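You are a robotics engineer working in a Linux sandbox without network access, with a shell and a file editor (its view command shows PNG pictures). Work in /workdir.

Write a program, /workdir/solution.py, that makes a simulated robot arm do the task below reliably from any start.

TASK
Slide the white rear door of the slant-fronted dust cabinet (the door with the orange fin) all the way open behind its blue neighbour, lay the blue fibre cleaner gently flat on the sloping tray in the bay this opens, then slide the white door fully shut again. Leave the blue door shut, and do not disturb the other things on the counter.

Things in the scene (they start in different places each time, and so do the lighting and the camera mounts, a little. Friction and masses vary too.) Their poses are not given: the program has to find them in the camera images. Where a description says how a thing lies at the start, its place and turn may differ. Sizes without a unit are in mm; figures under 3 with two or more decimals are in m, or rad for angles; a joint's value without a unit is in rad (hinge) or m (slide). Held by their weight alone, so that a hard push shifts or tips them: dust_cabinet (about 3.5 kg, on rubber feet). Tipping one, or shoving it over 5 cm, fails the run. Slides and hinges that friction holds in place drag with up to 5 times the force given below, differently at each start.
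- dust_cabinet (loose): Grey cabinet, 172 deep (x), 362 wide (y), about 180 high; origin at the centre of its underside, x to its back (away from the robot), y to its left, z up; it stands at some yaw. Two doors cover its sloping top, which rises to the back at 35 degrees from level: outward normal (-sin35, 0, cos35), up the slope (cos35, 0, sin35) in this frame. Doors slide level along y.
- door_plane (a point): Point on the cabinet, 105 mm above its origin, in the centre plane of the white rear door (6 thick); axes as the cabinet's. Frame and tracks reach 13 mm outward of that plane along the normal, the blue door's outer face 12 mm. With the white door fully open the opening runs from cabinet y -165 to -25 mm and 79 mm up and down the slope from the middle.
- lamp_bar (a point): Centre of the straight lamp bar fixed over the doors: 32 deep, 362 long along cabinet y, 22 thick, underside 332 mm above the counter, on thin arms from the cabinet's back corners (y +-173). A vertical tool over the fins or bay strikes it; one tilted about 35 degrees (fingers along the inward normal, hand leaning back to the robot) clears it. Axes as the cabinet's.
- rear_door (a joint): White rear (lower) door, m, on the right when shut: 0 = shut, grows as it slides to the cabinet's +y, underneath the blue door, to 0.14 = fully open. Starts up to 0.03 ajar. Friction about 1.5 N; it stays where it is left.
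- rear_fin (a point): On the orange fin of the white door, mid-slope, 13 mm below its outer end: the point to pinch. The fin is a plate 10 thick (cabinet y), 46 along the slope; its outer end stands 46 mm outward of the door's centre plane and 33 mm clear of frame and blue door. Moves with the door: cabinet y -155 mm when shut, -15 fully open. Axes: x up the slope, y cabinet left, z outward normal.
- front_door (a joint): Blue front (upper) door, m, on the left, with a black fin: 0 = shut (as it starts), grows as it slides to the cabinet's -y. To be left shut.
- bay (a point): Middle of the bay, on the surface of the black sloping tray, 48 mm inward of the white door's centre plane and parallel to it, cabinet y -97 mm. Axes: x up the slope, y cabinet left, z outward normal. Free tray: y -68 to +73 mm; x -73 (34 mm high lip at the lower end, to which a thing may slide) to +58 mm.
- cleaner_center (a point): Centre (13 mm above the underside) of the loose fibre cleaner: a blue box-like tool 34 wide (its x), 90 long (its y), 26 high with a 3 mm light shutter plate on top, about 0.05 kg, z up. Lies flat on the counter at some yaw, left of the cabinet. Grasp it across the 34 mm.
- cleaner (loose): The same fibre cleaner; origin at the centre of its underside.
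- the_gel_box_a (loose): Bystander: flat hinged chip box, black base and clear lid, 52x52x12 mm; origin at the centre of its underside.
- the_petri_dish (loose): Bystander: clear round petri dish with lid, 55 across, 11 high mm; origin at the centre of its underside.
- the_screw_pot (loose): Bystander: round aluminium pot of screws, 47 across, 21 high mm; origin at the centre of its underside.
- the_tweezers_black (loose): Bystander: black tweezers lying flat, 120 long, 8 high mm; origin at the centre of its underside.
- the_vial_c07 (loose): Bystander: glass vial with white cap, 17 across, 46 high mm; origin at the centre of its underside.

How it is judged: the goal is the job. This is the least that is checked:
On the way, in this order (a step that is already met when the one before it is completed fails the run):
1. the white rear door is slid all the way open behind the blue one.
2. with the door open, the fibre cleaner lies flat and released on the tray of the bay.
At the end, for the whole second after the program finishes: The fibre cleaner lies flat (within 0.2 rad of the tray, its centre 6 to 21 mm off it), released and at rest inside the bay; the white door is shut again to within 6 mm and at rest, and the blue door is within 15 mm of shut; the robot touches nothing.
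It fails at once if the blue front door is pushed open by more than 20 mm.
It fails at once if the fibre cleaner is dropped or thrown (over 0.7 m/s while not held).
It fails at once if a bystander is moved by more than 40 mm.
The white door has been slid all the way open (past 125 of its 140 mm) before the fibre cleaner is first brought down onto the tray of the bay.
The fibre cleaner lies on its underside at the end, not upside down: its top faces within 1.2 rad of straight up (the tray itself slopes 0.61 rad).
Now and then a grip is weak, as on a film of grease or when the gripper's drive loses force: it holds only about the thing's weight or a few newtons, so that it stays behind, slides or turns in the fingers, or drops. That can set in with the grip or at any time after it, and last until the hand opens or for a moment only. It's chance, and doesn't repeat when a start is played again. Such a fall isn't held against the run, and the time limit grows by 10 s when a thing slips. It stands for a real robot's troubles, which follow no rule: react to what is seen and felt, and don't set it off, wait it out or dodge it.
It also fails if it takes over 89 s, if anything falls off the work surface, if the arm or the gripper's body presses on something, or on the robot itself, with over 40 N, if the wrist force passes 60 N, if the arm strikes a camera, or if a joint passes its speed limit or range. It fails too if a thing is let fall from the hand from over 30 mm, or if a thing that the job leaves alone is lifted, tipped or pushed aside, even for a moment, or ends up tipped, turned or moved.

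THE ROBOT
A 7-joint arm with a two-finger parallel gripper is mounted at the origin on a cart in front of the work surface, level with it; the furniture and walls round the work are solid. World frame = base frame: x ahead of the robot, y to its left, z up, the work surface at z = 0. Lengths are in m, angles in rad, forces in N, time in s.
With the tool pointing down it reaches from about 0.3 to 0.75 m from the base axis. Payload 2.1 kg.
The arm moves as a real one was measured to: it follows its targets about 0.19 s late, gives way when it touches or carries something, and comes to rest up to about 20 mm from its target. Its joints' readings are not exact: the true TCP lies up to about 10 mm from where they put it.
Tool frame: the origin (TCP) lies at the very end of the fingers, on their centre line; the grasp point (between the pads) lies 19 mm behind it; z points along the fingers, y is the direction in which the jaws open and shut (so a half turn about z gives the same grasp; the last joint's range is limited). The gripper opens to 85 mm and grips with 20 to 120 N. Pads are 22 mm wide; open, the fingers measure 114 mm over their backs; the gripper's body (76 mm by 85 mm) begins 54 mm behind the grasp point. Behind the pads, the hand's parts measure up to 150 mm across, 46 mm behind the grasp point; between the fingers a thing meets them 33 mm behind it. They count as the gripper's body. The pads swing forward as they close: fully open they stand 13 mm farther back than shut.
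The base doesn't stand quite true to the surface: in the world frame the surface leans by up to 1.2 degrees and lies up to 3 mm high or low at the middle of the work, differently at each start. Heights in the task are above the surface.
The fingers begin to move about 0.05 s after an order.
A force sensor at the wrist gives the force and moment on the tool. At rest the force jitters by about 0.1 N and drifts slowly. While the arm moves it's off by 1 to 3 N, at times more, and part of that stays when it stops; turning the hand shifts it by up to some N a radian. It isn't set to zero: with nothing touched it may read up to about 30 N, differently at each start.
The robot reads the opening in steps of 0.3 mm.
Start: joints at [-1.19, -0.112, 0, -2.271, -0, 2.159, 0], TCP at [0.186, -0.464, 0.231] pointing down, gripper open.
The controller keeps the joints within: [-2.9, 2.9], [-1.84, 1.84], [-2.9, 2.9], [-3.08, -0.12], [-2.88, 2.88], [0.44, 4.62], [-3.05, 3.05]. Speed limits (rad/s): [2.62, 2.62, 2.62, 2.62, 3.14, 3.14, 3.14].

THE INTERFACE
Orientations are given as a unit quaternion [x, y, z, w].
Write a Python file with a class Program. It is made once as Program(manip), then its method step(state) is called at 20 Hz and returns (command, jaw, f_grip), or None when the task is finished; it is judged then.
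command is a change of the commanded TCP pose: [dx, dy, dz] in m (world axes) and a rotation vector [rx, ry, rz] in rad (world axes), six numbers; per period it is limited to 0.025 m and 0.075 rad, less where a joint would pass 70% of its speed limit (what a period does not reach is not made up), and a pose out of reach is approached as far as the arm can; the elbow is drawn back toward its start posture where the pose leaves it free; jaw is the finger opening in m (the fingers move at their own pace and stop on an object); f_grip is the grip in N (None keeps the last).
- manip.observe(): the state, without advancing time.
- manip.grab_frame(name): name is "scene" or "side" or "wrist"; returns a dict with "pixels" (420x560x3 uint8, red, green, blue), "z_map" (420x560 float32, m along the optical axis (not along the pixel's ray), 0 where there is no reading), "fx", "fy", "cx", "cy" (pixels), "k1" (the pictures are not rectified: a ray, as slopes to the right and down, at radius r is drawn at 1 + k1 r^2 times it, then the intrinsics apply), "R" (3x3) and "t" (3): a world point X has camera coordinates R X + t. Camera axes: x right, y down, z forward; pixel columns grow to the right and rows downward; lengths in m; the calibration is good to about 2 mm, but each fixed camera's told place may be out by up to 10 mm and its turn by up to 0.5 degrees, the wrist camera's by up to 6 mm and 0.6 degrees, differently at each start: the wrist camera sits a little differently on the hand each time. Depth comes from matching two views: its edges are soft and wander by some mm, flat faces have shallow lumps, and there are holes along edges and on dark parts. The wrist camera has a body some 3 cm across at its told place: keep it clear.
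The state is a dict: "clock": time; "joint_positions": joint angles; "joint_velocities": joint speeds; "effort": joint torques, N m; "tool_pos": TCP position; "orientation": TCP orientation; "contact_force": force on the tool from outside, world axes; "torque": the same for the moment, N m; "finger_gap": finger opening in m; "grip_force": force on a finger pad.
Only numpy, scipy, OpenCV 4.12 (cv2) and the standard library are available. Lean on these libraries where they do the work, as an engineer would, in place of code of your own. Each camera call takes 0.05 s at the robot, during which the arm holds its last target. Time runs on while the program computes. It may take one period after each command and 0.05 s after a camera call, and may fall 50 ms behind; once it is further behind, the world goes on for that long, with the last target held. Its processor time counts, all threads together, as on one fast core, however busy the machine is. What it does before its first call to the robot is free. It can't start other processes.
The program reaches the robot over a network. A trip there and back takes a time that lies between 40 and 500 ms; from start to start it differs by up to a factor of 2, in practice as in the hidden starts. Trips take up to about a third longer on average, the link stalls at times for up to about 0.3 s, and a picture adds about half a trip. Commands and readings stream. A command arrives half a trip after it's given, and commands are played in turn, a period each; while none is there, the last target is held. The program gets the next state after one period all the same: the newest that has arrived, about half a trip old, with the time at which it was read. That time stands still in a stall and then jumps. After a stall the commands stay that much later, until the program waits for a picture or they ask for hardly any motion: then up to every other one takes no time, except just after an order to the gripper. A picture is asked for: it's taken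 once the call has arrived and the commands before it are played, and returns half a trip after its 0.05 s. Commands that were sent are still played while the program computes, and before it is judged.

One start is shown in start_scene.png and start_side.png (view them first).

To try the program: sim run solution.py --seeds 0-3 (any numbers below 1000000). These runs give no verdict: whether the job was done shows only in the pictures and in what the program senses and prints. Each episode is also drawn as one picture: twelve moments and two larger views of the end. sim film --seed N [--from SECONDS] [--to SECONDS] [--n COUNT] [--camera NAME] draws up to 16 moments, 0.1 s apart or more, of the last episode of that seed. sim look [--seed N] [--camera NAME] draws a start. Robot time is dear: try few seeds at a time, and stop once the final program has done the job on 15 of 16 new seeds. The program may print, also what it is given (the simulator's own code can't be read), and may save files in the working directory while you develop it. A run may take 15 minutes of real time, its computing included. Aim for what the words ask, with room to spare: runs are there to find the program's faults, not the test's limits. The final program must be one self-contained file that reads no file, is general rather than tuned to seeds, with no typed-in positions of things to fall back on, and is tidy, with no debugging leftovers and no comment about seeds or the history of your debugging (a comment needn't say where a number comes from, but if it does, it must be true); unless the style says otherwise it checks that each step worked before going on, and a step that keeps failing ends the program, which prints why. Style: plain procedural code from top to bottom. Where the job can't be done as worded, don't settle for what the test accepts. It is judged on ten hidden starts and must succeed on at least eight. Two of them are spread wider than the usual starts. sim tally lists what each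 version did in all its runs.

View /workdir/start_scene.png

View /workdir/start_side.png

```bash
cd /workdir; ls -la; sim --help; sim run --help; sim look --help; sim film --help; nproc; python3 -c "import numpy, scipy, cv2; print(numpy.__version__, scipy.__version__)"; python3 -c "import matplotlib"
```

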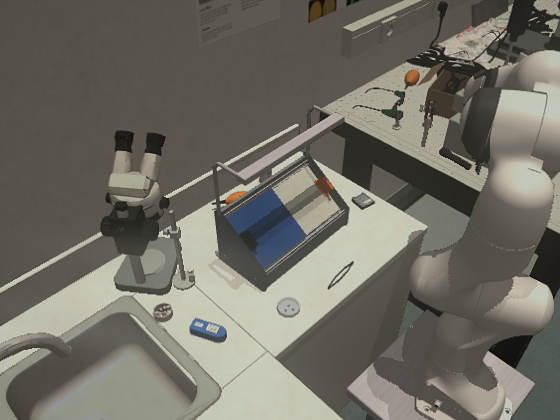

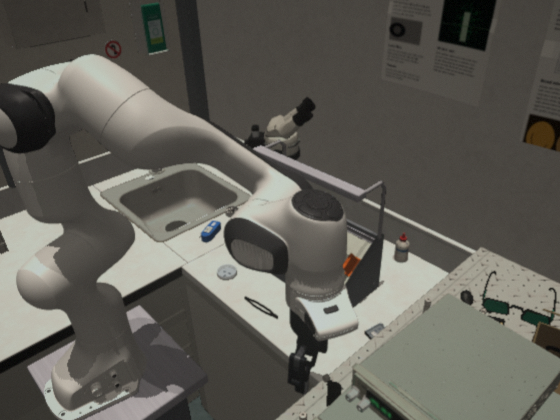

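```text
total 656
drwxr-xr-x  3 agent agent   4096 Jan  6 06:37 .
drwxr-xr-x 23 root  root    4096 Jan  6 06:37 ..
drwxr-xr-x  2 agent agent   4096 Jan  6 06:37 pics
-rw-r--r--  1 agent agent 321175 Jan  1  1970 start_scene.png
-rw-r--r--  1 agent agent 334486 Jan  1  1970 start_side.png
usage: sim [-h] {run,look,film,tally} ...

positional arguments:
  {run,look,film,tally}

options:
  -h, --help            show this help message and exit
usage: sim run [-h] [--seeds SEEDS] [--film] program

positional arguments:
  program

options:
  -h, --help     show this help message and exit
  --seeds SEEDS
  --film
usage: sim look [-h] [--seed SEED] [--camera CAMERA]

options:
  -h, --help       show this help message and exit
  --seed SEED
  --camera CAMERA
usage: sim film [-h] [--seed SEED] [--from START] [--to STOP] [--n N]
                [--camera CAMERA]

options:
  -h, --help       show this help message and exit
  --seed SEED
  --from START
  --to STOP
  --n N
  --camera CAMERA
4
2.3.5 1.16.1
Traceback (most recent call last):
  File "<string>", line 1, in <module>
    import matplotlib
ModuleNotFoundError: No module named 'matplotlib'
```

```bash
cd /workdir; mkdir -p data; cat > probe0.py <<'E'
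import numpy as np, pickle, time, os
class Program:
    def __init__(s, m):
        s.m=m; s.n=0
    def step(s, st):
        print(st)
        fr={k:s.m.grab_frame(k) for k in ("scene","side","wrist")}
        print(s.m.observe()['clock'])
        i=len(os.listdir('/workdir/data'))
        pickle.dump((st,fr),open(f'/workdir/data/start_{i}.pkl','wb'))
        for k,f in fr.items(): print(k,{a:b for a,b in f.items() if a not in('pixels','z_map')}, -f['R'].T@f['t'])
        return None
E
sim run probe0.py --seeds 0; ls data pics; sim tally
```

```text
seed 0: ran (2.33 s)
  peaks (forces smoothed over 0.04 s; joint_speed as a share of its limit): {'wrist_N': 0.06, 'joint_speed': 0.0}
  printed:
    {'clock': 0.0, 'joint_positions': array([-1.19000163e+00, -1.06700936e-01,  1.64607433e-05, -2.27579931e+00,
            1.43910815e-07,  2.15876983e+00,  3.12690211e-06]), 'joint_velocities': array([-0.00226828, -0.00106456, -0.00151925, -0.00085032,  0.0008437 ,
            0.00312703,  0.00159655]), 'effort': array([ -0.11159102, -27.84022962,  -0.22291364,  24.06489701,
             0.66137412,   2.76034792,   0.04596457]), 'tool_pos': array([ 0.18481096, -0.46161988,  0.22657997]), 'orientation': array([ 0.82814069, -0.56049651, -0.00427725, -0.00289389]), 'contact_force': array([ 2.43045486,  4.51153101, -7.54662022]), 'torque': array([ 0.13473537, -0.01301583,  0.03236612]), 'grip_force': 0.0, 'finger_gap': 0.085466}
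    0.9417
    scene {'fx': 533.9378745171965, 'fy': 533.9378745171965, 'cx': 276.3225482002358, 'cy': 207.37842509012447, 'k1': -0.04458075301395051, 'R': array([[-0.72786837, -0.68514163, -0.02808153],
           [-0.44423534,  0.50234353, -0.74182609],
           [ 0.52236251, -0.52747694, -0.67000409]]), 't': array([0.35602078, 0.40021531, 1.16550476])} [-0.17188994  0.65765598  1.08778073]
    side {'fx': 488.8933895710982, 'fy': 488.8933895710982, 'cx': 285.79736199445955, 'cy': 208.00040775533, 'k1': 0.0034470462710500015, 'R': array([[ 0.71214225, -0.70132568, -0.03155497],
           [-0.39373449, -0.36178615, -0.84503487],
           [ 0.5812285 ,  0.61420931, -0.53377931]]), 't': array([-0.39519372,  0.37430276,  1.13423019])} [-0.23043686 -0.83839669  0.90925717]
    wrist {'fx': 431.0577755946852, 'fy': 431.0577755946852, 'cx': 280.162886617145, 'cy': 208.93656865982695, 'k1': -0.06145005197678822, 'R': array([[ 9.28591643e-01,  3.71103154e-01,  9.82935778e-05],
           [ 3.58056500e-01, -8.96015248e-01,  2.62587542e-01],
           [ 9.75351377e-02, -2.43801403e-01, -9.64908168e-01]]), 't': array([-0.01461522, -0.51138492,  0.24482307])} [ 0.17279741 -0.39309672  0.37051652]
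1 run
data:
start_0.pkl

pics:
version 1, probe0.py: 1 runs, on seeds 0; peak wrist force 0 N, highest fall 0 mm, largest shift of a thing to be left alone 0 mm
The program as it stands hasn't run.
```

```bash
cd /workdir; sim run probe0.py --seeds 1-7 | grep -E "seed|^    [0-9]"; ls data; cat > common.py <<'E'
import numpy as np, cv2, pickle
from scipy.spatial.transform import Rotation as Rot
def rays(f):
    h,w=f['z_map'].shape
    u,v=np.meshgrid(np.arange(w),np.arange(h))
    xd=(u-f['cx'])/f['fx']; yd=(v-f['cy'])/f['fy']
    x,y=xd.copy(),yd.copy()
    for _ in range(5):
        s=1+f['k1']*(x*x+y*y); x,y=xd/s,yd/s
    return np.stack([x,y,np.ones_like(x)],-1)
def cloud(f):
    return (rays(f)*f['z_map'][...,None]-f['t'])@f['R']
def top(fs,x0=0.0,x1=0.95,y0=-0.6,y1=0.7,res=0.002,zmax=0.45):
    H=int((x1-x0)/res);W=int((y1-y0)/res)
    im=np.zeros((H,W,3),np.uint8)
    P=np.concatenate([cloud(f)[f['z_map']>0] for f in fs]);C=np.concatenate([f['pixels'][f['z_map']>0] for f in fs])
    o=np.argsort(P[:,2]);P=P[o];C=C[o]
    r=((x1-P[:,0])/res).astype(int);c=((y1-P[:,1])/res).astype(int)
    k=(r>=0)&(r<H-1)&(c>=0)&(c<W-1)&(P[:,2]<zmax)&(P[:,2]>-.1)
    for a in(0,1):
      for b in (0,1): im[r[k]+a,c[k]+b]=C[k][:,::-1]
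    im[r[k],c[k]]=C[k][:,::-1]
    return im
E
python3 - <<'E'
from common import *
ims=[];t=[];sd=[]
for i in range(8):
    st,fr=pickle.load(open(f'data/start_{i}.pkl','rb'))
    ims.append(fr['scene']['pixels'][...,::-1]); t.append(top([fr['scene']])); sd.append(fr['side']['pixels'][...,::-1])
g=lambda a:np.vstack([np.hstack(a[:3]),np.hstack(a[3:6]),np.hstack(a[6:8]+[a[0]*0])])
cv2.imwrite('a.png',g(ims));cv2.imwrite('b.png',g(t))
st,fr=pickle.load(open(f'data/start_0.pkl','rb'))
cv2.imwrite('c.png',np.vstack([np.hstack([fr[k]['pixels'][...,::-1] for k in fr]),np.hstack([cv2.applyColorMap((np.clip(fr[k]['z_map']/2,0,1)*255).astype(np.uint8),cv2.COLORMAP_TURBO) for k in fr])]))
E
```

View /workdir/a.png

View /workdir/b.png

View /workdir/c.png

```text
seed 1: ran (2.31 s)
    0.8917
seed 2: ran (2.03 s)
    0.675
seed 3: ran (2.16 s)
    0.7917
seed 4: ran (2.02 s)
    0.6583
seed 5: ran (2.49 s)
    1.0917
seed 6: ran (2.12 s)
    0.75
seed 7: ran (2.38 s)
    0.9667
start_0.pkl
start_1.pkl
start_2.pkl
start_3.pkl
start_4.pkl
start_5.pkl
start_6.pkl
start_7.pkl
```

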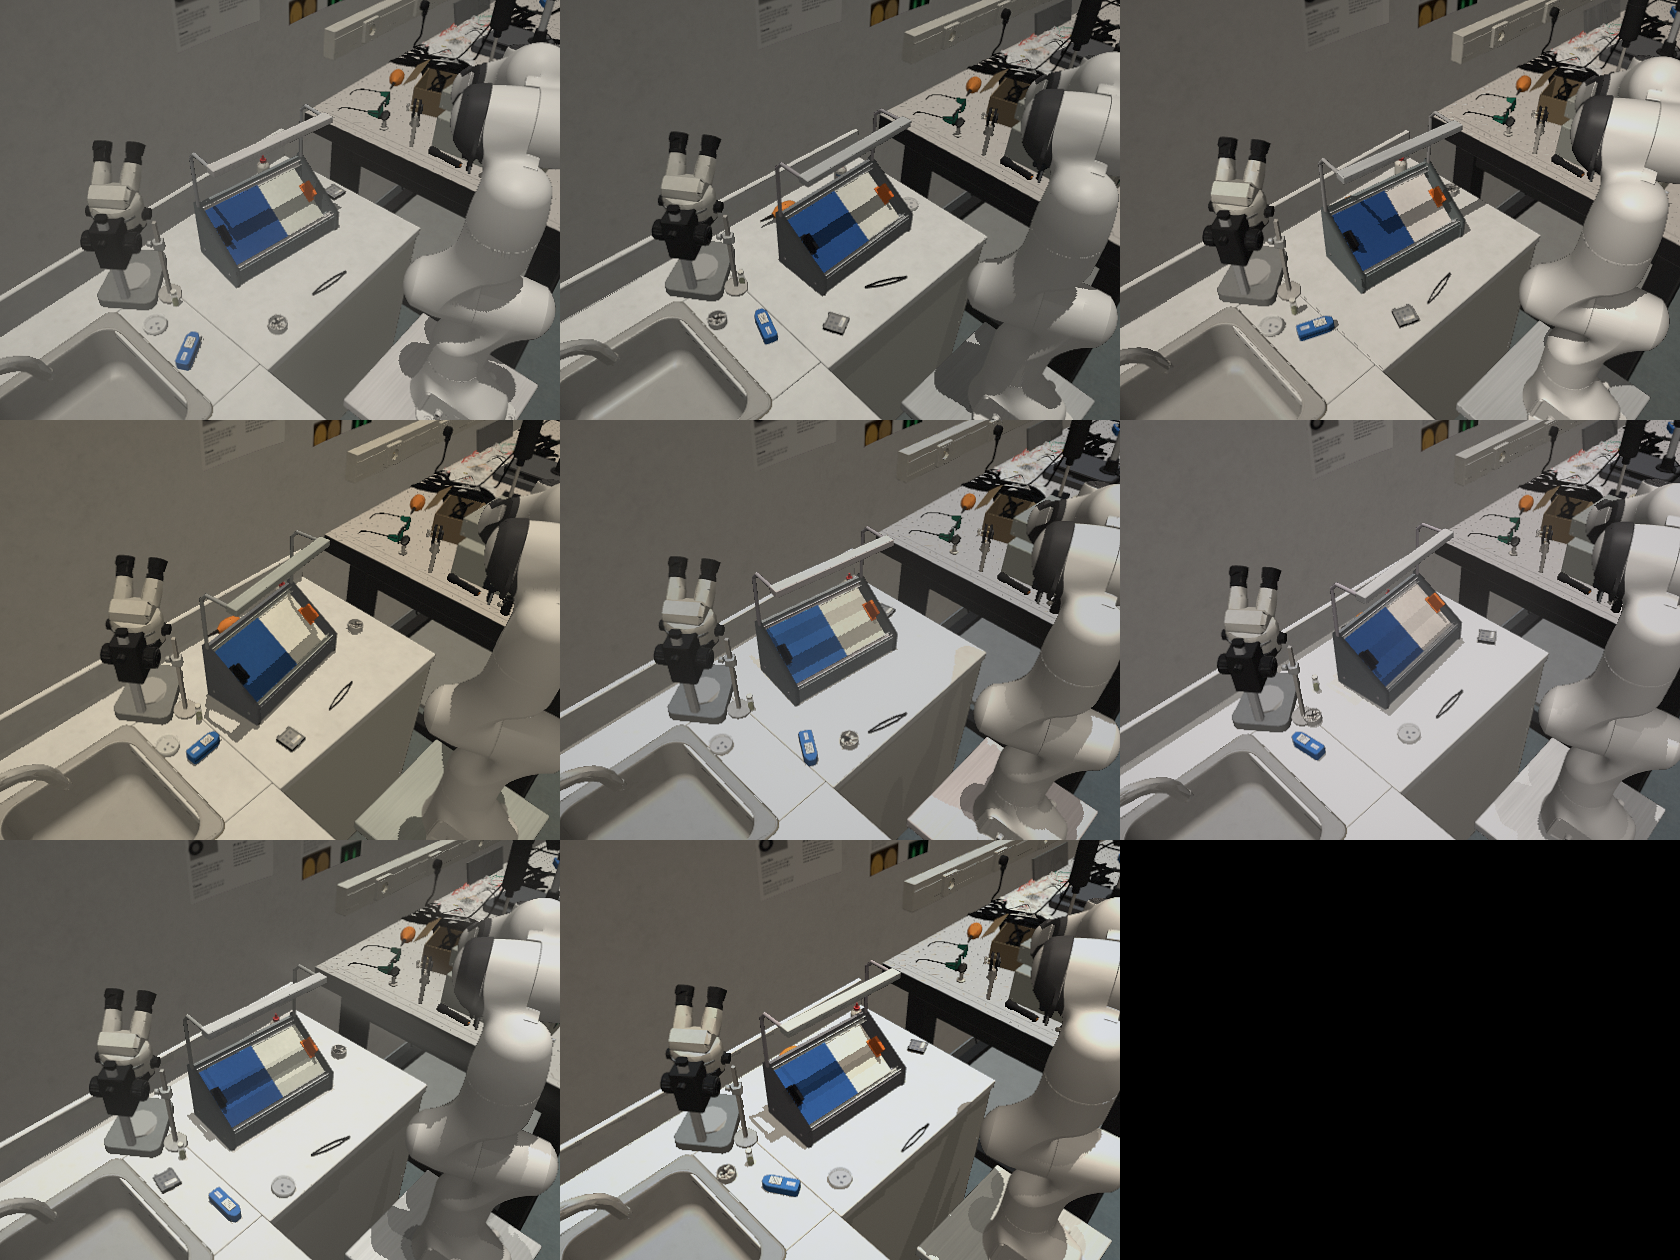

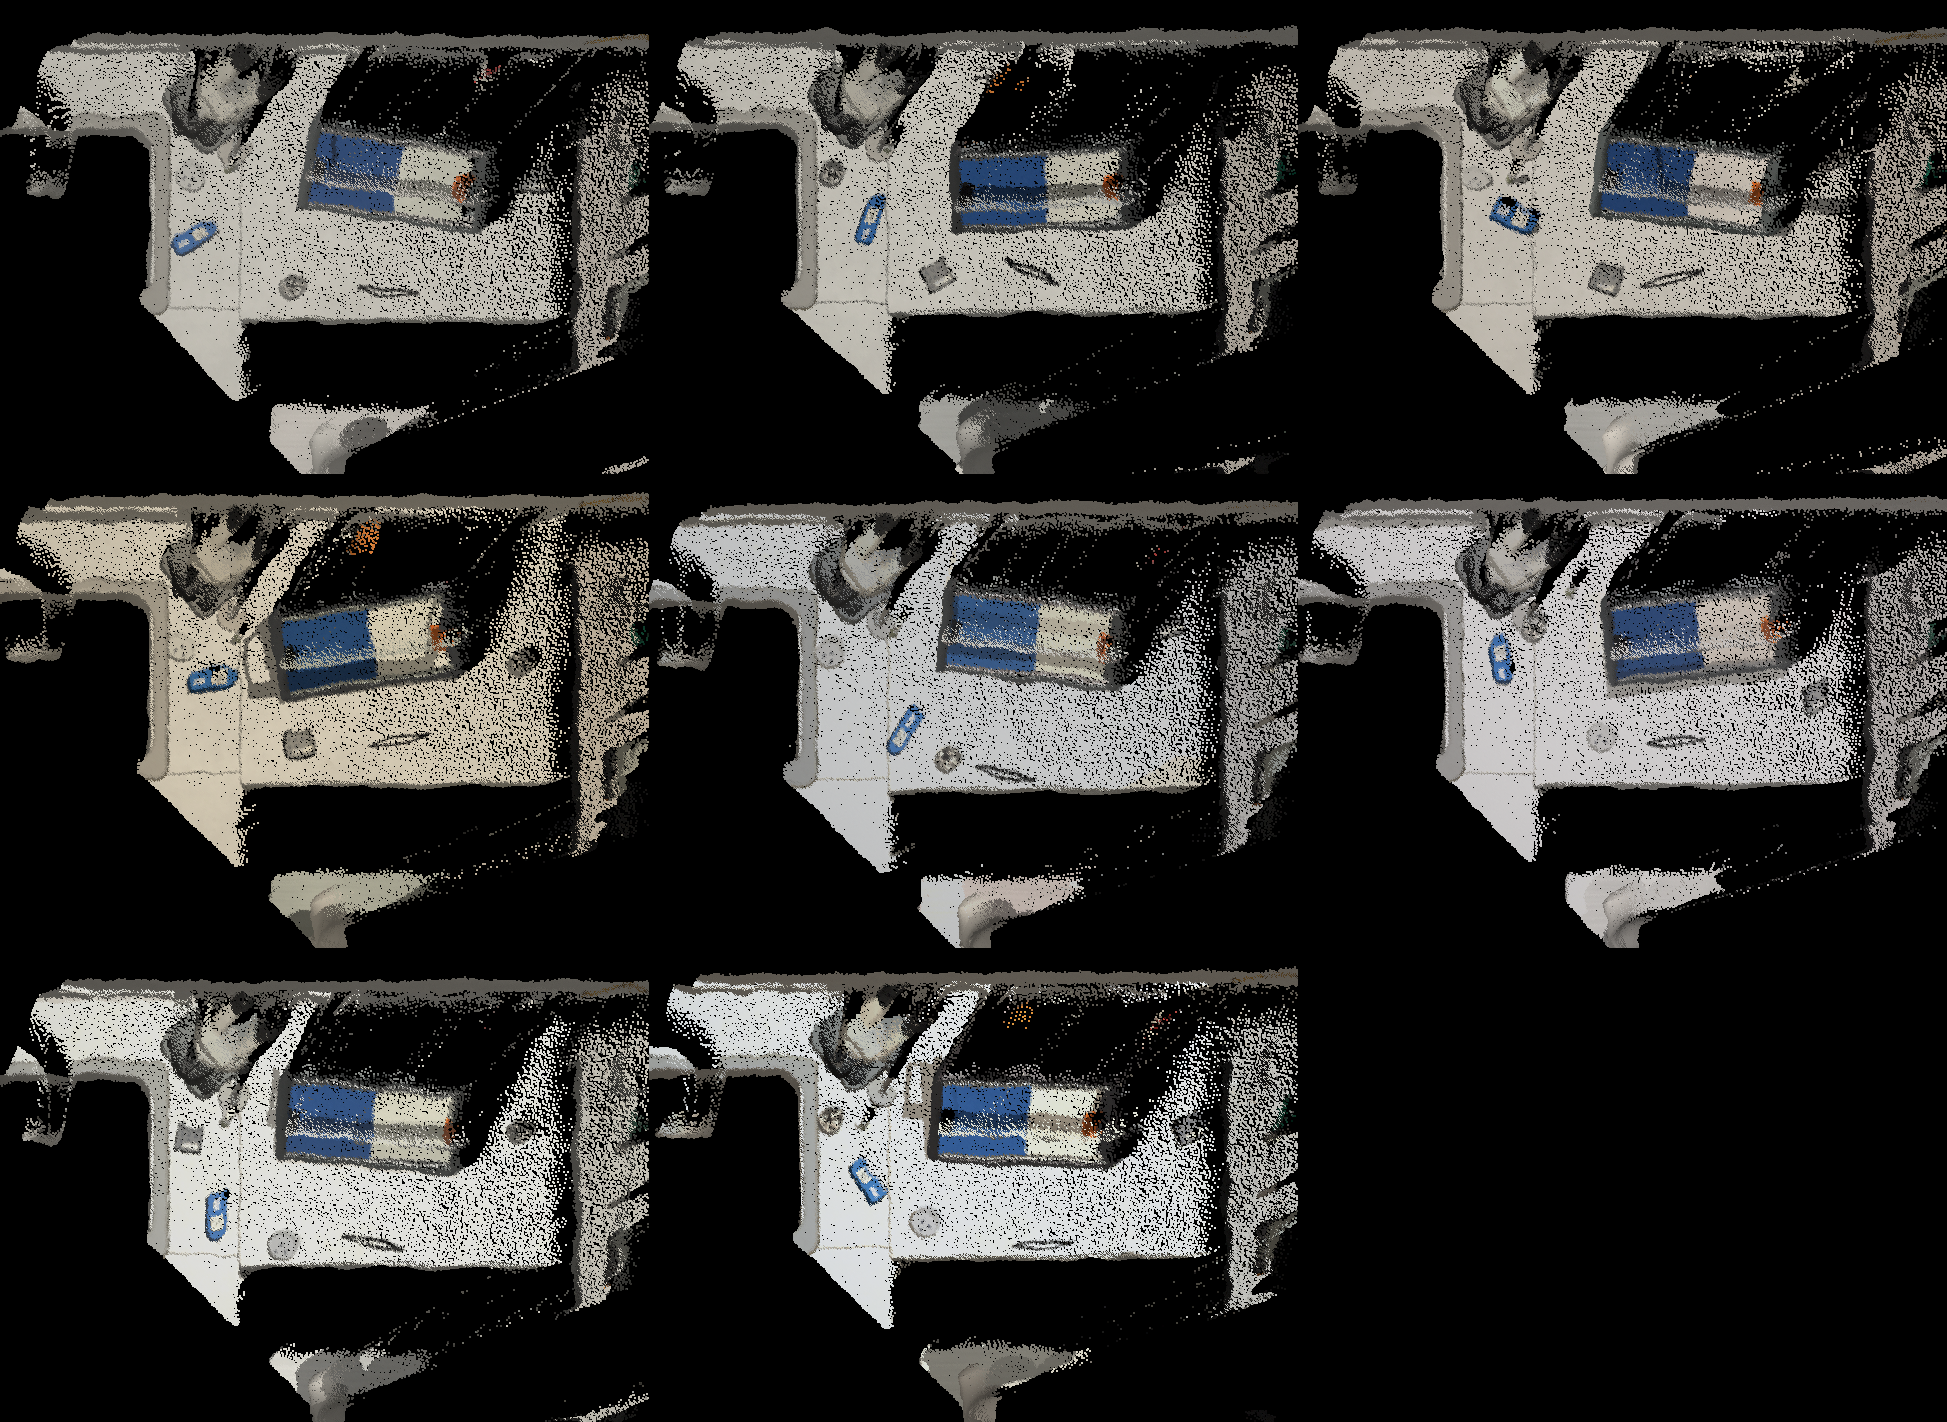

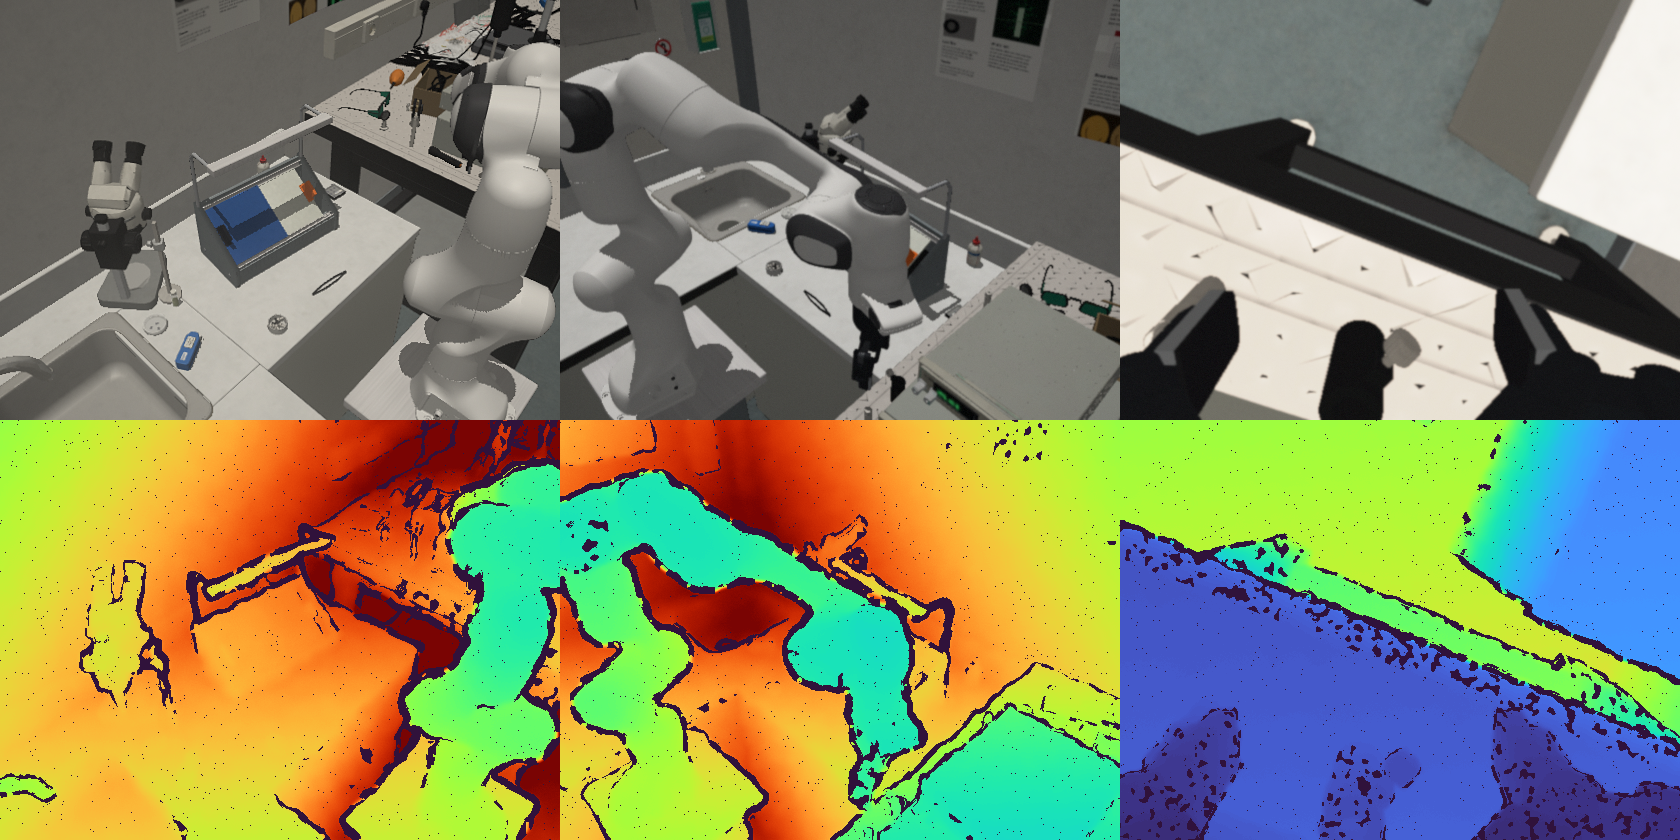

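```bash
cd /workdir; cat >> common.py <<'E'
DH=[(0,.333,0),(0,0,-np.pi/2),(0,.316,np.pi/2),(.0825,0,np.pi/2),(-.0825,.384,-np.pi/2),(0,0,np.pi/2),(.088,0,np.pi/2)]
def fk(q):
    T=np.eye(4);out=[]
    for (a,d,al),t in zip(DH,q):
        ca,sa,c,s=np.cos(al),np.sin(al),np.cos(t),np.sin(t)
        T=T@np.array([[c,-s,0,a],[s*ca,c*ca,-sa,-d*sa],[s*sa,c*sa,ca,d*ca],[0,0,0,1]]);out.append(T)
    return out
E
python3 - <<'E'
from common import *
np.set_printoptions(precision=4,suppress=True)
for i in range(8):
    st,fr=pickle.load(open(f'data/start_{i}.pkl','rb'))
    T=fk(st['joint_positions'])[-1]; R=Rot.from_quat(st['orientation']).as_matrix()
    w=fr['wrist']
    print(st['tool_pos'],T[:3,:3].T@(st['tool_pos']-T[:3,3]),Rot.from_matrix(T[:3,:3].T@R).as_rotvec(), R.T@(-w['R'].T@w['t']-st['tool_pos']), Rot.from_matrix(R.T@w['R'].T).as_euler('ZYX',degrees=True),w['fx'],w['cx'],w['cy'],w['k1'])
for i in range(8):
    st,fr=pickle.load(open(f'data/start_{i}.pkl','rb'))
    f=fr['scene'];P=cloud(f);hsv=cv2.cvtColor(f['pixels'],cv2.COLOR_RGB2HSV)
    m=(hsv[...,0]>95)&(hsv[...,0]<125)&(hsv[...,1]>110)&(hsv[...,2]>20)
    n,l,s,c=cv2.connectedComponentsWithStats(m.astype(np.uint8))
    for k in range(1,n):
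        if s[k,4]>60:
            p=P[(l==k)&(f['z_map']>0)]
            if len(p)<10: continue
            u,sv,vt=np.linalg.svd(p-p.mean(0),full_matrices=False)
            print(i,s[k,4],p.mean(0),vt[2]*np.sign(vt[2,2]),sv/np.sqrt(len(p)),np.median(hsv[l==k],0))
    p=P[(f['z_map']>0)]
    k=(p[:,2]>0.05)&(p[:,1]>0.17)&(p[:,1]<0.45)&(p[:,0]>0.3)&(p[:,0]<0.8)
    if i<2:
      for z in np.arange(0.05,0.5,0.05):
        q=p[k&(p[:,2]>z)&(p[:,2]<z+.05)]
        if len(q):print('  z',round(z,2),np.percentile(q[:,0],[1,99]),np.percentile(q[:,1],[1,99]))
ims=[pickle.load(open(f'data/start_{i}.pkl','rb'))[1]['wrist']['pixels'][...,::-1] for i in range(6)]
cv2.imwrite('a.png',np.vstack([np.hstack(ims[:3]),np.hstack(ims[3:])]))
E
```

View /workdir/a.png

```text
[ 0.1848 -0.4616  0.2266] [ 0.     -0.      0.2804] [ 0. -0.  0.] [-0.0696 -0.0143 -0.1432] [-89.965    0.0061 -15.8154] 431.0577755946852 280.162886617145 208.93656865982695 -0.06145005197678822
[ 0.1848 -0.4616  0.2266] [-0.     -0.      0.2804] [ 0.  0. -0.] [-0.0696 -0.0143 -0.1432] [-89.9651   0.0059 -15.8153] 431.0577755946852 280.162886617145 208.93656865982695 -0.06145005197678822
[ 0.1848 -0.4616  0.2266] [ 0.     -0.      0.2804] [ 0.  0. -0.] [-0.0696 -0.0143 -0.1432] [-89.9647   0.0062 -15.8151] 431.0577755946852 280.162886617145 208.93656865982695 -0.06145005197678822
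[ 0.1848 -0.4616  0.2266] [ 0.     -0.      0.2804] [ 0. -0.  0.] [-0.0696 -0.0143 -0.1432] [-89.9649   0.006  -15.8153] 431.0577755946852 280.162886617145 208.93656865982695 -0.06145005197678822
[ 0.1848 -0.4616  0.2266] [-0.     -0.      0.2804] [ 0. -0. -0.] [-0.0696 -0.0143 -0.1432] [-89.9647   0.006  -15.8152] 431.0577755946852 280.162886617145 208.93656865982695 -0.06145005197678822
[ 0.1848 -0.4616  0.2266] [ 0.     -0.      0.2804] [0. 0. 0.] [-0.0696 -0.0143 -0.1432] [-89.9649   0.0062 -15.8151] 431.0577755946852 280.162886617145 208.93656865982695 -0.06145005197678822
[ 0.1848 -0.4616  0.2266] [ 0.     -0.      0.2804] [ 0.  0. -0.] [-0.0696 -0.0143 -0.1432] [-89.965    0.006  -15.8157] 431.0577755946852 280.162886617145 208.93656865982695 -0.06145005197678822
[ 0.1848 -0.4616  0.2266] [-0.     -0.      0.2804] [ 0. -0. -0.] [-0.0696 -0.0143 -0.1432] [-89.9646   0.006  -15.8155] 431.0577755946852 280.162886617145 208.93656865982695 -0.06145005197678822
0 2904 [ 0.6023 -0.0107  0.1158] [-0.5717  0.09    0.8155] [0.0507 0.0451 0.0044] [109. 142. 115.]
0 249 [0.4724 0.3164 0.0292] [0.1577 0.0577 0.9858] [0.0264 0.0108 0.0033] [107. 129. 149.]
  z 0.05 [0.6536 0.7893] [0.1743 0.33  ]
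  z 0.1 [0.6668 0.7737] [0.1796 0.3472]
  z 0.15 [0.6408 0.7693] [0.1992 0.3553]
  z 0.2 [0.6496 0.7728] [0.2077 0.358 ]
  z 0.25 [0.6793 0.7899] [0.2025 0.3474]
  z 0.3 [0.7043 0.7987] [0.1772 0.3141]
  z 0.35 [0.7448 0.7979] [0.1703 0.1885]
1 3248 [ 0.5664 -0.0084  0.1173] [-0.6023 -0.017   0.7981] [0.0486 0.0466 0.0035] [108. 172. 113.]
1 344 [0.4964 0.2648 0.0183] [-0.0797 -0.149   0.9856] [0.0289 0.011  0.0064] [106. 168. 144.]
  z 0.05 [0.6658 0.7926] [0.1922 0.3373]
  z 0.1 [0.6783 0.7868] [0.219  0.3472]
  z 0.15 [0.649  0.7933] [0.221  0.3671]
  z 0.2 [0.6535 0.7869] [0.205  0.3688]
  z 0.25 [0.6835 0.7897] [0.2008 0.355 ]
  z 0.3 [0.7087 0.7983] [0.1798 0.3112]
  z 0.35 [0.7601 0.7959] [0.1714 0.2132]
2 3399 [0.5876 0.0004 0.1001] [-0.5725  0.0441  0.8187] [0.0484 0.0472 0.0043] [108. 171. 101.]
2 431 [0.505  0.2752 0.0095] [ 0.1086 -0.0071  0.9941] [0.0263 0.0106 0.0068] [106. 169. 120.]
3 3226 [0.5955 0.0424 0.1016] [-0.549  -0.1244  0.8265] [0.0485 0.0479 0.0043] [107. 161. 108.]
3 414 [0.5299 0.2841 0.0049] [-0.1572 -0.0461  0.9865] [0.0274 0.011  0.0059] [105.  161.5 109. ]
4 3249 [0.6279 0.0122 0.1166] [-0.5761  0.0433  0.8163] [0.048  0.0471 0.0046] [107. 148. 121.]
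4 310 [0.428  0.1972 0.0235] [0.167  0.201  0.9653] [0.0313 0.0105 0.0054] [107. 146. 164.]
5 2864 [ 0.6175 -0.0185  0.126 ] [-0.5532 -0.0539  0.8313] [0.0479 0.0458 0.0037] [109. 145. 113.]
5 379 [0.5662 0.2991 0.034 ] [-0.0717  0.1469  0.9865] [0.0265 0.0113 0.007 ] [107. 153. 158.]
6 3462 [0.6001 0.0383 0.1073] [-0.568   0.0486  0.8216] [0.0487 0.0462 0.0041] [108. 149. 122.]
6 275 [0.4109 0.2697 0.0183] [-0.004  -0.3758  0.9267] [0.0272 0.0127 0.0028] [107. 143. 179.]
7 3426 [0.6027 0.0306 0.113 ] [-0.5739  0.0004  0.8189] [0.0487 0.0474 0.0039] [108. 168. 146.]
7 452 [0.4749 0.2682 0.0183] [-0.2514  0.2935  0.9223] [0.0265 0.0108 0.0054] [106.  163.  152.5]
```

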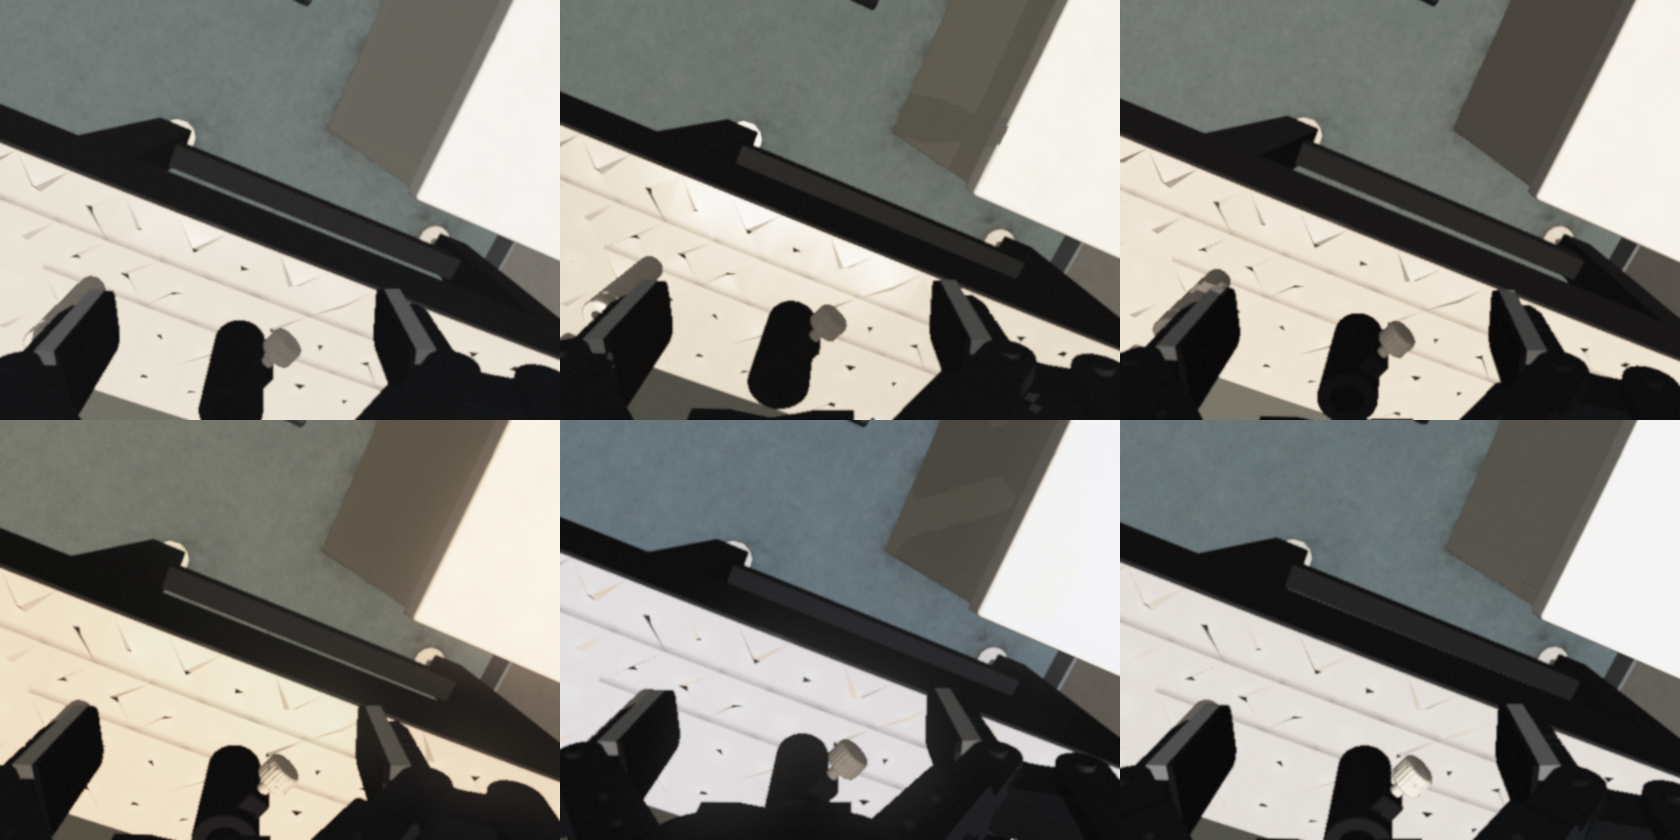

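```bash
cd /workdir; cat > probe1.py <<'E'
import numpy as np, pickle, time, os, cv2
from scipy.spatial.transform import Rotation as Rot
exec(open('/workdir/common.py').read())
S,C=np.sin(np.radians(35)),np.cos(np.radians(35))
class Program:
    def __init__(s, m):
        s.m=m; s.g=s.job(); s.log=[]; s.fr=[]; s.jaw=.085
    def step(s, st):
        s.st=st
        c=next(s.g,None)
        if c is None:
            pickle.dump((s.log,s.fr),open(f'/workdir/data/p1_{len(os.listdir("/workdir/data"))}.pkl','wb')); return None
        s.p=s.p+c[:3]; s.R=Rot.from_rotvec(c[3:])*s.R
        s.log.append((st,s.p.copy(),s.R.as_quat(),s.jaw))
        return c,s.jaw,40
    def move(s,p,R,T):
        n=int(T*20);dp=p-s.p;dr=(R*s.R.inv()).as_rotvec();u=np.linspace(0,1,n+1);u=u*u*(3-2*u)
        for d in np.diff(u): yield np.r_[dp,dr]*d
    def wait(s,T):
        for _ in range(int(T*20)): yield np.zeros(6)
    def pic(s,tag,names=('wrist',)):
        for n in names:
            f=s.m.grab_frame(n); s.fr.append((tag,n,f,s.m.observe()))
        st=s.m.observe()
        print(tag,round(st['clock'],2),'err',np.round((st['tool_pos']-s.p)*1e3,1),np.round((Rot.from_quat(st['orientation'])*s.R.inv()).as_rotvec(degrees=True),2),np.round(st['joint_positions'],2),np.round(st['contact_force'],1))
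    def job(s):
        s.p=s.st['tool_pos'].copy(); s.R=Rot.from_quat(s.st['orientation'])
        s.pic('start',('scene',)); f=s.fr[0][2]
        P=cloud(f);hsv=cv2.cvtColor(f['pixels'],cv2.COLOR_RGB2HSV)
        m=(hsv[...,0]>95)&(hsv[...,0]<125)&(hsv[...,1]>110)&(hsv[...,2]>20)
        n,l,a,c=cv2.connectedComponentsWithStats(m.astype(np.uint8)); o=np.argsort(-a[1:,4])+1
        p=P[(l==o[0])&(f['z_map']>0)]; q=P[(l==o[1])&(f['z_map']>0)]
        nn=np.linalg.svd(p-p.mean(0),full_matrices=False)[2][2];nn*=np.sign(nn[2]);yaw=np.arctan2(-nn[1],-nn[0])
        B=Rot.from_euler('z',yaw).as_matrix()@np.array([[C,0,-S],[0,1,0],[S,0,C]])
        O=p.mean(0)-B@[0,.083,.012]
        Rt=Rot.from_matrix(B@np.diag([1,-1,-1]))
        yield from s.move(s.p+[.05,.06,.07],s.R,1.0)
        yield from s.move(O+B@[0,-.09,.17],Rt,2.5)
        yield from s.wait(1.5); s.pic('far',('wrist','scene','side'))
        yield from s.move(O+B@[0,-.09,.11],Rt,1)
        yield from s.wait(1); s.pic('mid')
        for d in ([0,.002,0],[0,.002,0],[0,.002,0],[0,-.002,0],[0,-.002,0],[0,-.002,0],[0,0,.003],[0,0,.003],[0,0,-.003],[0,0,-.003]):
            yield from s.move(s.p+d,Rt,.1); yield from s.wait(.7)
        for j in (.05,.034,.0):
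            s.jaw=j; yield from s.wait(1); s.pic(f'jaw{j}')
        s.jaw=.05
        yield from s.move(O+B@[0,-.15,.09],Rt,1)
        yield from s.wait(1); s.pic('fin',('wrist','side'))
        yield from s.move(O+B@[0,-.01,.09],Rt,2)
        yield from s.wait(1); s.pic('fin2',('wrist',))
        yield from s.move(O+B@[0,-.01,.2],Rt,1)
        c=q.mean(0); Rd=Rot.from_matrix(np.diag([1.,-1,-1]))
        s.jaw=.085
        yield from s.move(np.array([c[0]-.05,c[1],.2]),Rt,2)
        yield from s.move(np.array([c[0],c[1],.12]),Rd,1.5)
        yield from s.wait(1); s.pic('cl',('wrist','scene','side'))
        yield from s.move(np.array([c[0],c[1],.075]),Rd,1)
        yield from s.wait(1); s.pic('cl2')
E
sim run probe1.py --seeds 1,3; ls data pics
```

```text
seed 1: ran (37.06 s)
  peaks (forces smoothed over 0.04 s; joint_speed as a share of its limit): {'wrist_N': 0.83, 'joint_speed': 0.69}
  printed:
    start 0.23 err [ 0.  0. -0.] [0. 0. 0.] [-1.19 -0.11  0.   -2.28 -0.    2.16 -0.  ] [ 0.7 -4.5 -2. ]
    far 6.25 err [-8.7  1.5 -4.6] [0.8  1.13 0.13] [-0.2  -0.16 -0.1  -2.52  0.84  2.76 -1.25] [ 0.3 -3.7 -1.8]
    mid 8.59 err [-8.1  2.4 -3.7] [0.92 0.99 0.39] [-0.17  0.02 -0.07 -2.42  1.07  2.83 -1.43] [ 0.7 -3.9 -1.6]
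    jaw0.05 17.96 err [-5.6  1.2 -2.3] [0.78 0.67 0.07] [-0.24  0.03  0.01 -2.42  1.07  2.84 -1.43] [ 0.4 -3.7 -2. ]
    jaw0.034 19.3 err [-5.6  1.2 -2.3] [0.78 0.67 0.07] [-0.24  0.03  0.01 -2.42  1.07  2.84 -1.43] [ 0.4 -3.9 -1.8]
    jaw0.0 20.7 err [-5.6  1.2 -2.3] [0.78 0.67 0.07] [-0.25  0.03  0.01 -2.42  1.07  2.84 -1.43] [ 0.5 -3.8 -1.7]
    fin 23.38 err [-6.9  0.2 -3.2] [ 0.21  0.47 -0.74] [-0.37  0.16  0.04 -2.28  1.07  2.8  -1.51] [ 0.6 -3.6 -1.4]
    fin2 26.73 err [ 1.7 -2.2 -7.9] [0.24 0.64 1.38] [-0.18  0.05  0.14 -2.46  1.24  2.97 -1.47] [ 0.7 -3.9 -2. ]
    cl 33.31 err [-7.3 -7.6  3.8] [-0.03 -3.05  0.32] [-1.59 -0.57  2.02 -2.06  0.65  2.27  0.06] [ 0.7 -4.1 -1.7]
    cl2 35.67 err [-10.8  -6.7   5. ] [-0.03 -2.38  0.3 ] [-1.6  -0.71  2.03 -2.06  0.84  2.27 -0.04] [ 0.7 -3.9 -1.7]
seed 3: ran (36.33 s, 0.07 s of it while the program computed)
  peaks (forces smoothed over 0.04 s; joint_speed as a share of its limit): {'wrist_N': 0.94, 'joint_speed': 0.69}
  printed:
    start 0.2 err [-0.  0. -0.] [0. 0. 0.] [-1.19 -0.11  0.   -2.28 -0.    2.16 -0.  ] [ 2.2 -0.   0.4]
    far 6.04 err [-5.7  1.9 -4.7] [ 1.05  0.82 -0.1 ] [-0.19 -0.36 -0.2  -2.7   0.63  2.84 -0.98] [1.9 0.  0.1]
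    mid 8.41 err [-7.1  3.7 -4. ] [1.03 0.74 0.28] [ 0.02 -0.16 -0.33 -2.61  0.95  2.94 -1.24] [ 2.2 -0.3 -0.1]
    jaw0.05 17.71 err [-5.8  1.  -3. ] [ 0.38  0.56 -0.12] [-0.1  -0.15 -0.2  -2.6   0.99  2.94 -1.26] [ 1.8  0.1 -0. ]
    jaw0.034 19.02 err [-5.9  0.9 -2.9] [ 0.35  0.55 -0.13] [-0.11 -0.15 -0.2  -2.6   0.99  2.94 -1.26] [1.9 0.2 0.1]
    jaw0.0 20.29 err [-5.9  0.9 -2.9] [ 0.33  0.54 -0.15] [-0.11 -0.15 -0.19 -2.6   0.99  2.94 -1.27] [1.8 0.1 0.1]
    fin 22.9 err [-7.4  0.4 -3.5] [-0.13  0.78 -0.42] [-0.26 -0.01 -0.16 -2.47  1.09  2.87 -1.45] [2.  0.2 0.2]
    fin2 26.22 err [ 1.5 -2.4 -7.8] [0.22 0.82 1.06] [-0.07 -0.09 -0.02 -2.61  1.18  3.06 -1.28] [ 2.2  0.1 -0.1]
    cl 32.61 err [-9.  -7.7  4.9] [-0.37 -3.88 -0.43] [-1.45 -0.44  1.94 -2.23  0.54  2.38  0.13] [ 2.  -0.1 -0. ]
    cl2 34.89 err [-12.2  -6.9   6. ] [-0.37 -3.2  -0.46] [-1.5  -0.59  1.99 -2.22  0.76  2.38 -0.  ] [2.5 0.4 0.5]
seed 1 drawn, picture: /workdir/pics/film_10_1.png
seed 3 drawn, picture: /workdir/pics/film_10_3.png
2 run
data:
p1_8.pkl
p1_9.pkl
start_0.pkl
start_1.pkl
start_2.pkl
start_3.pkl
start_4.pkl
start_5.pkl
start_6.pkl
start_7.pkl

pics:
film_10_1.png
film_10_3.png
```

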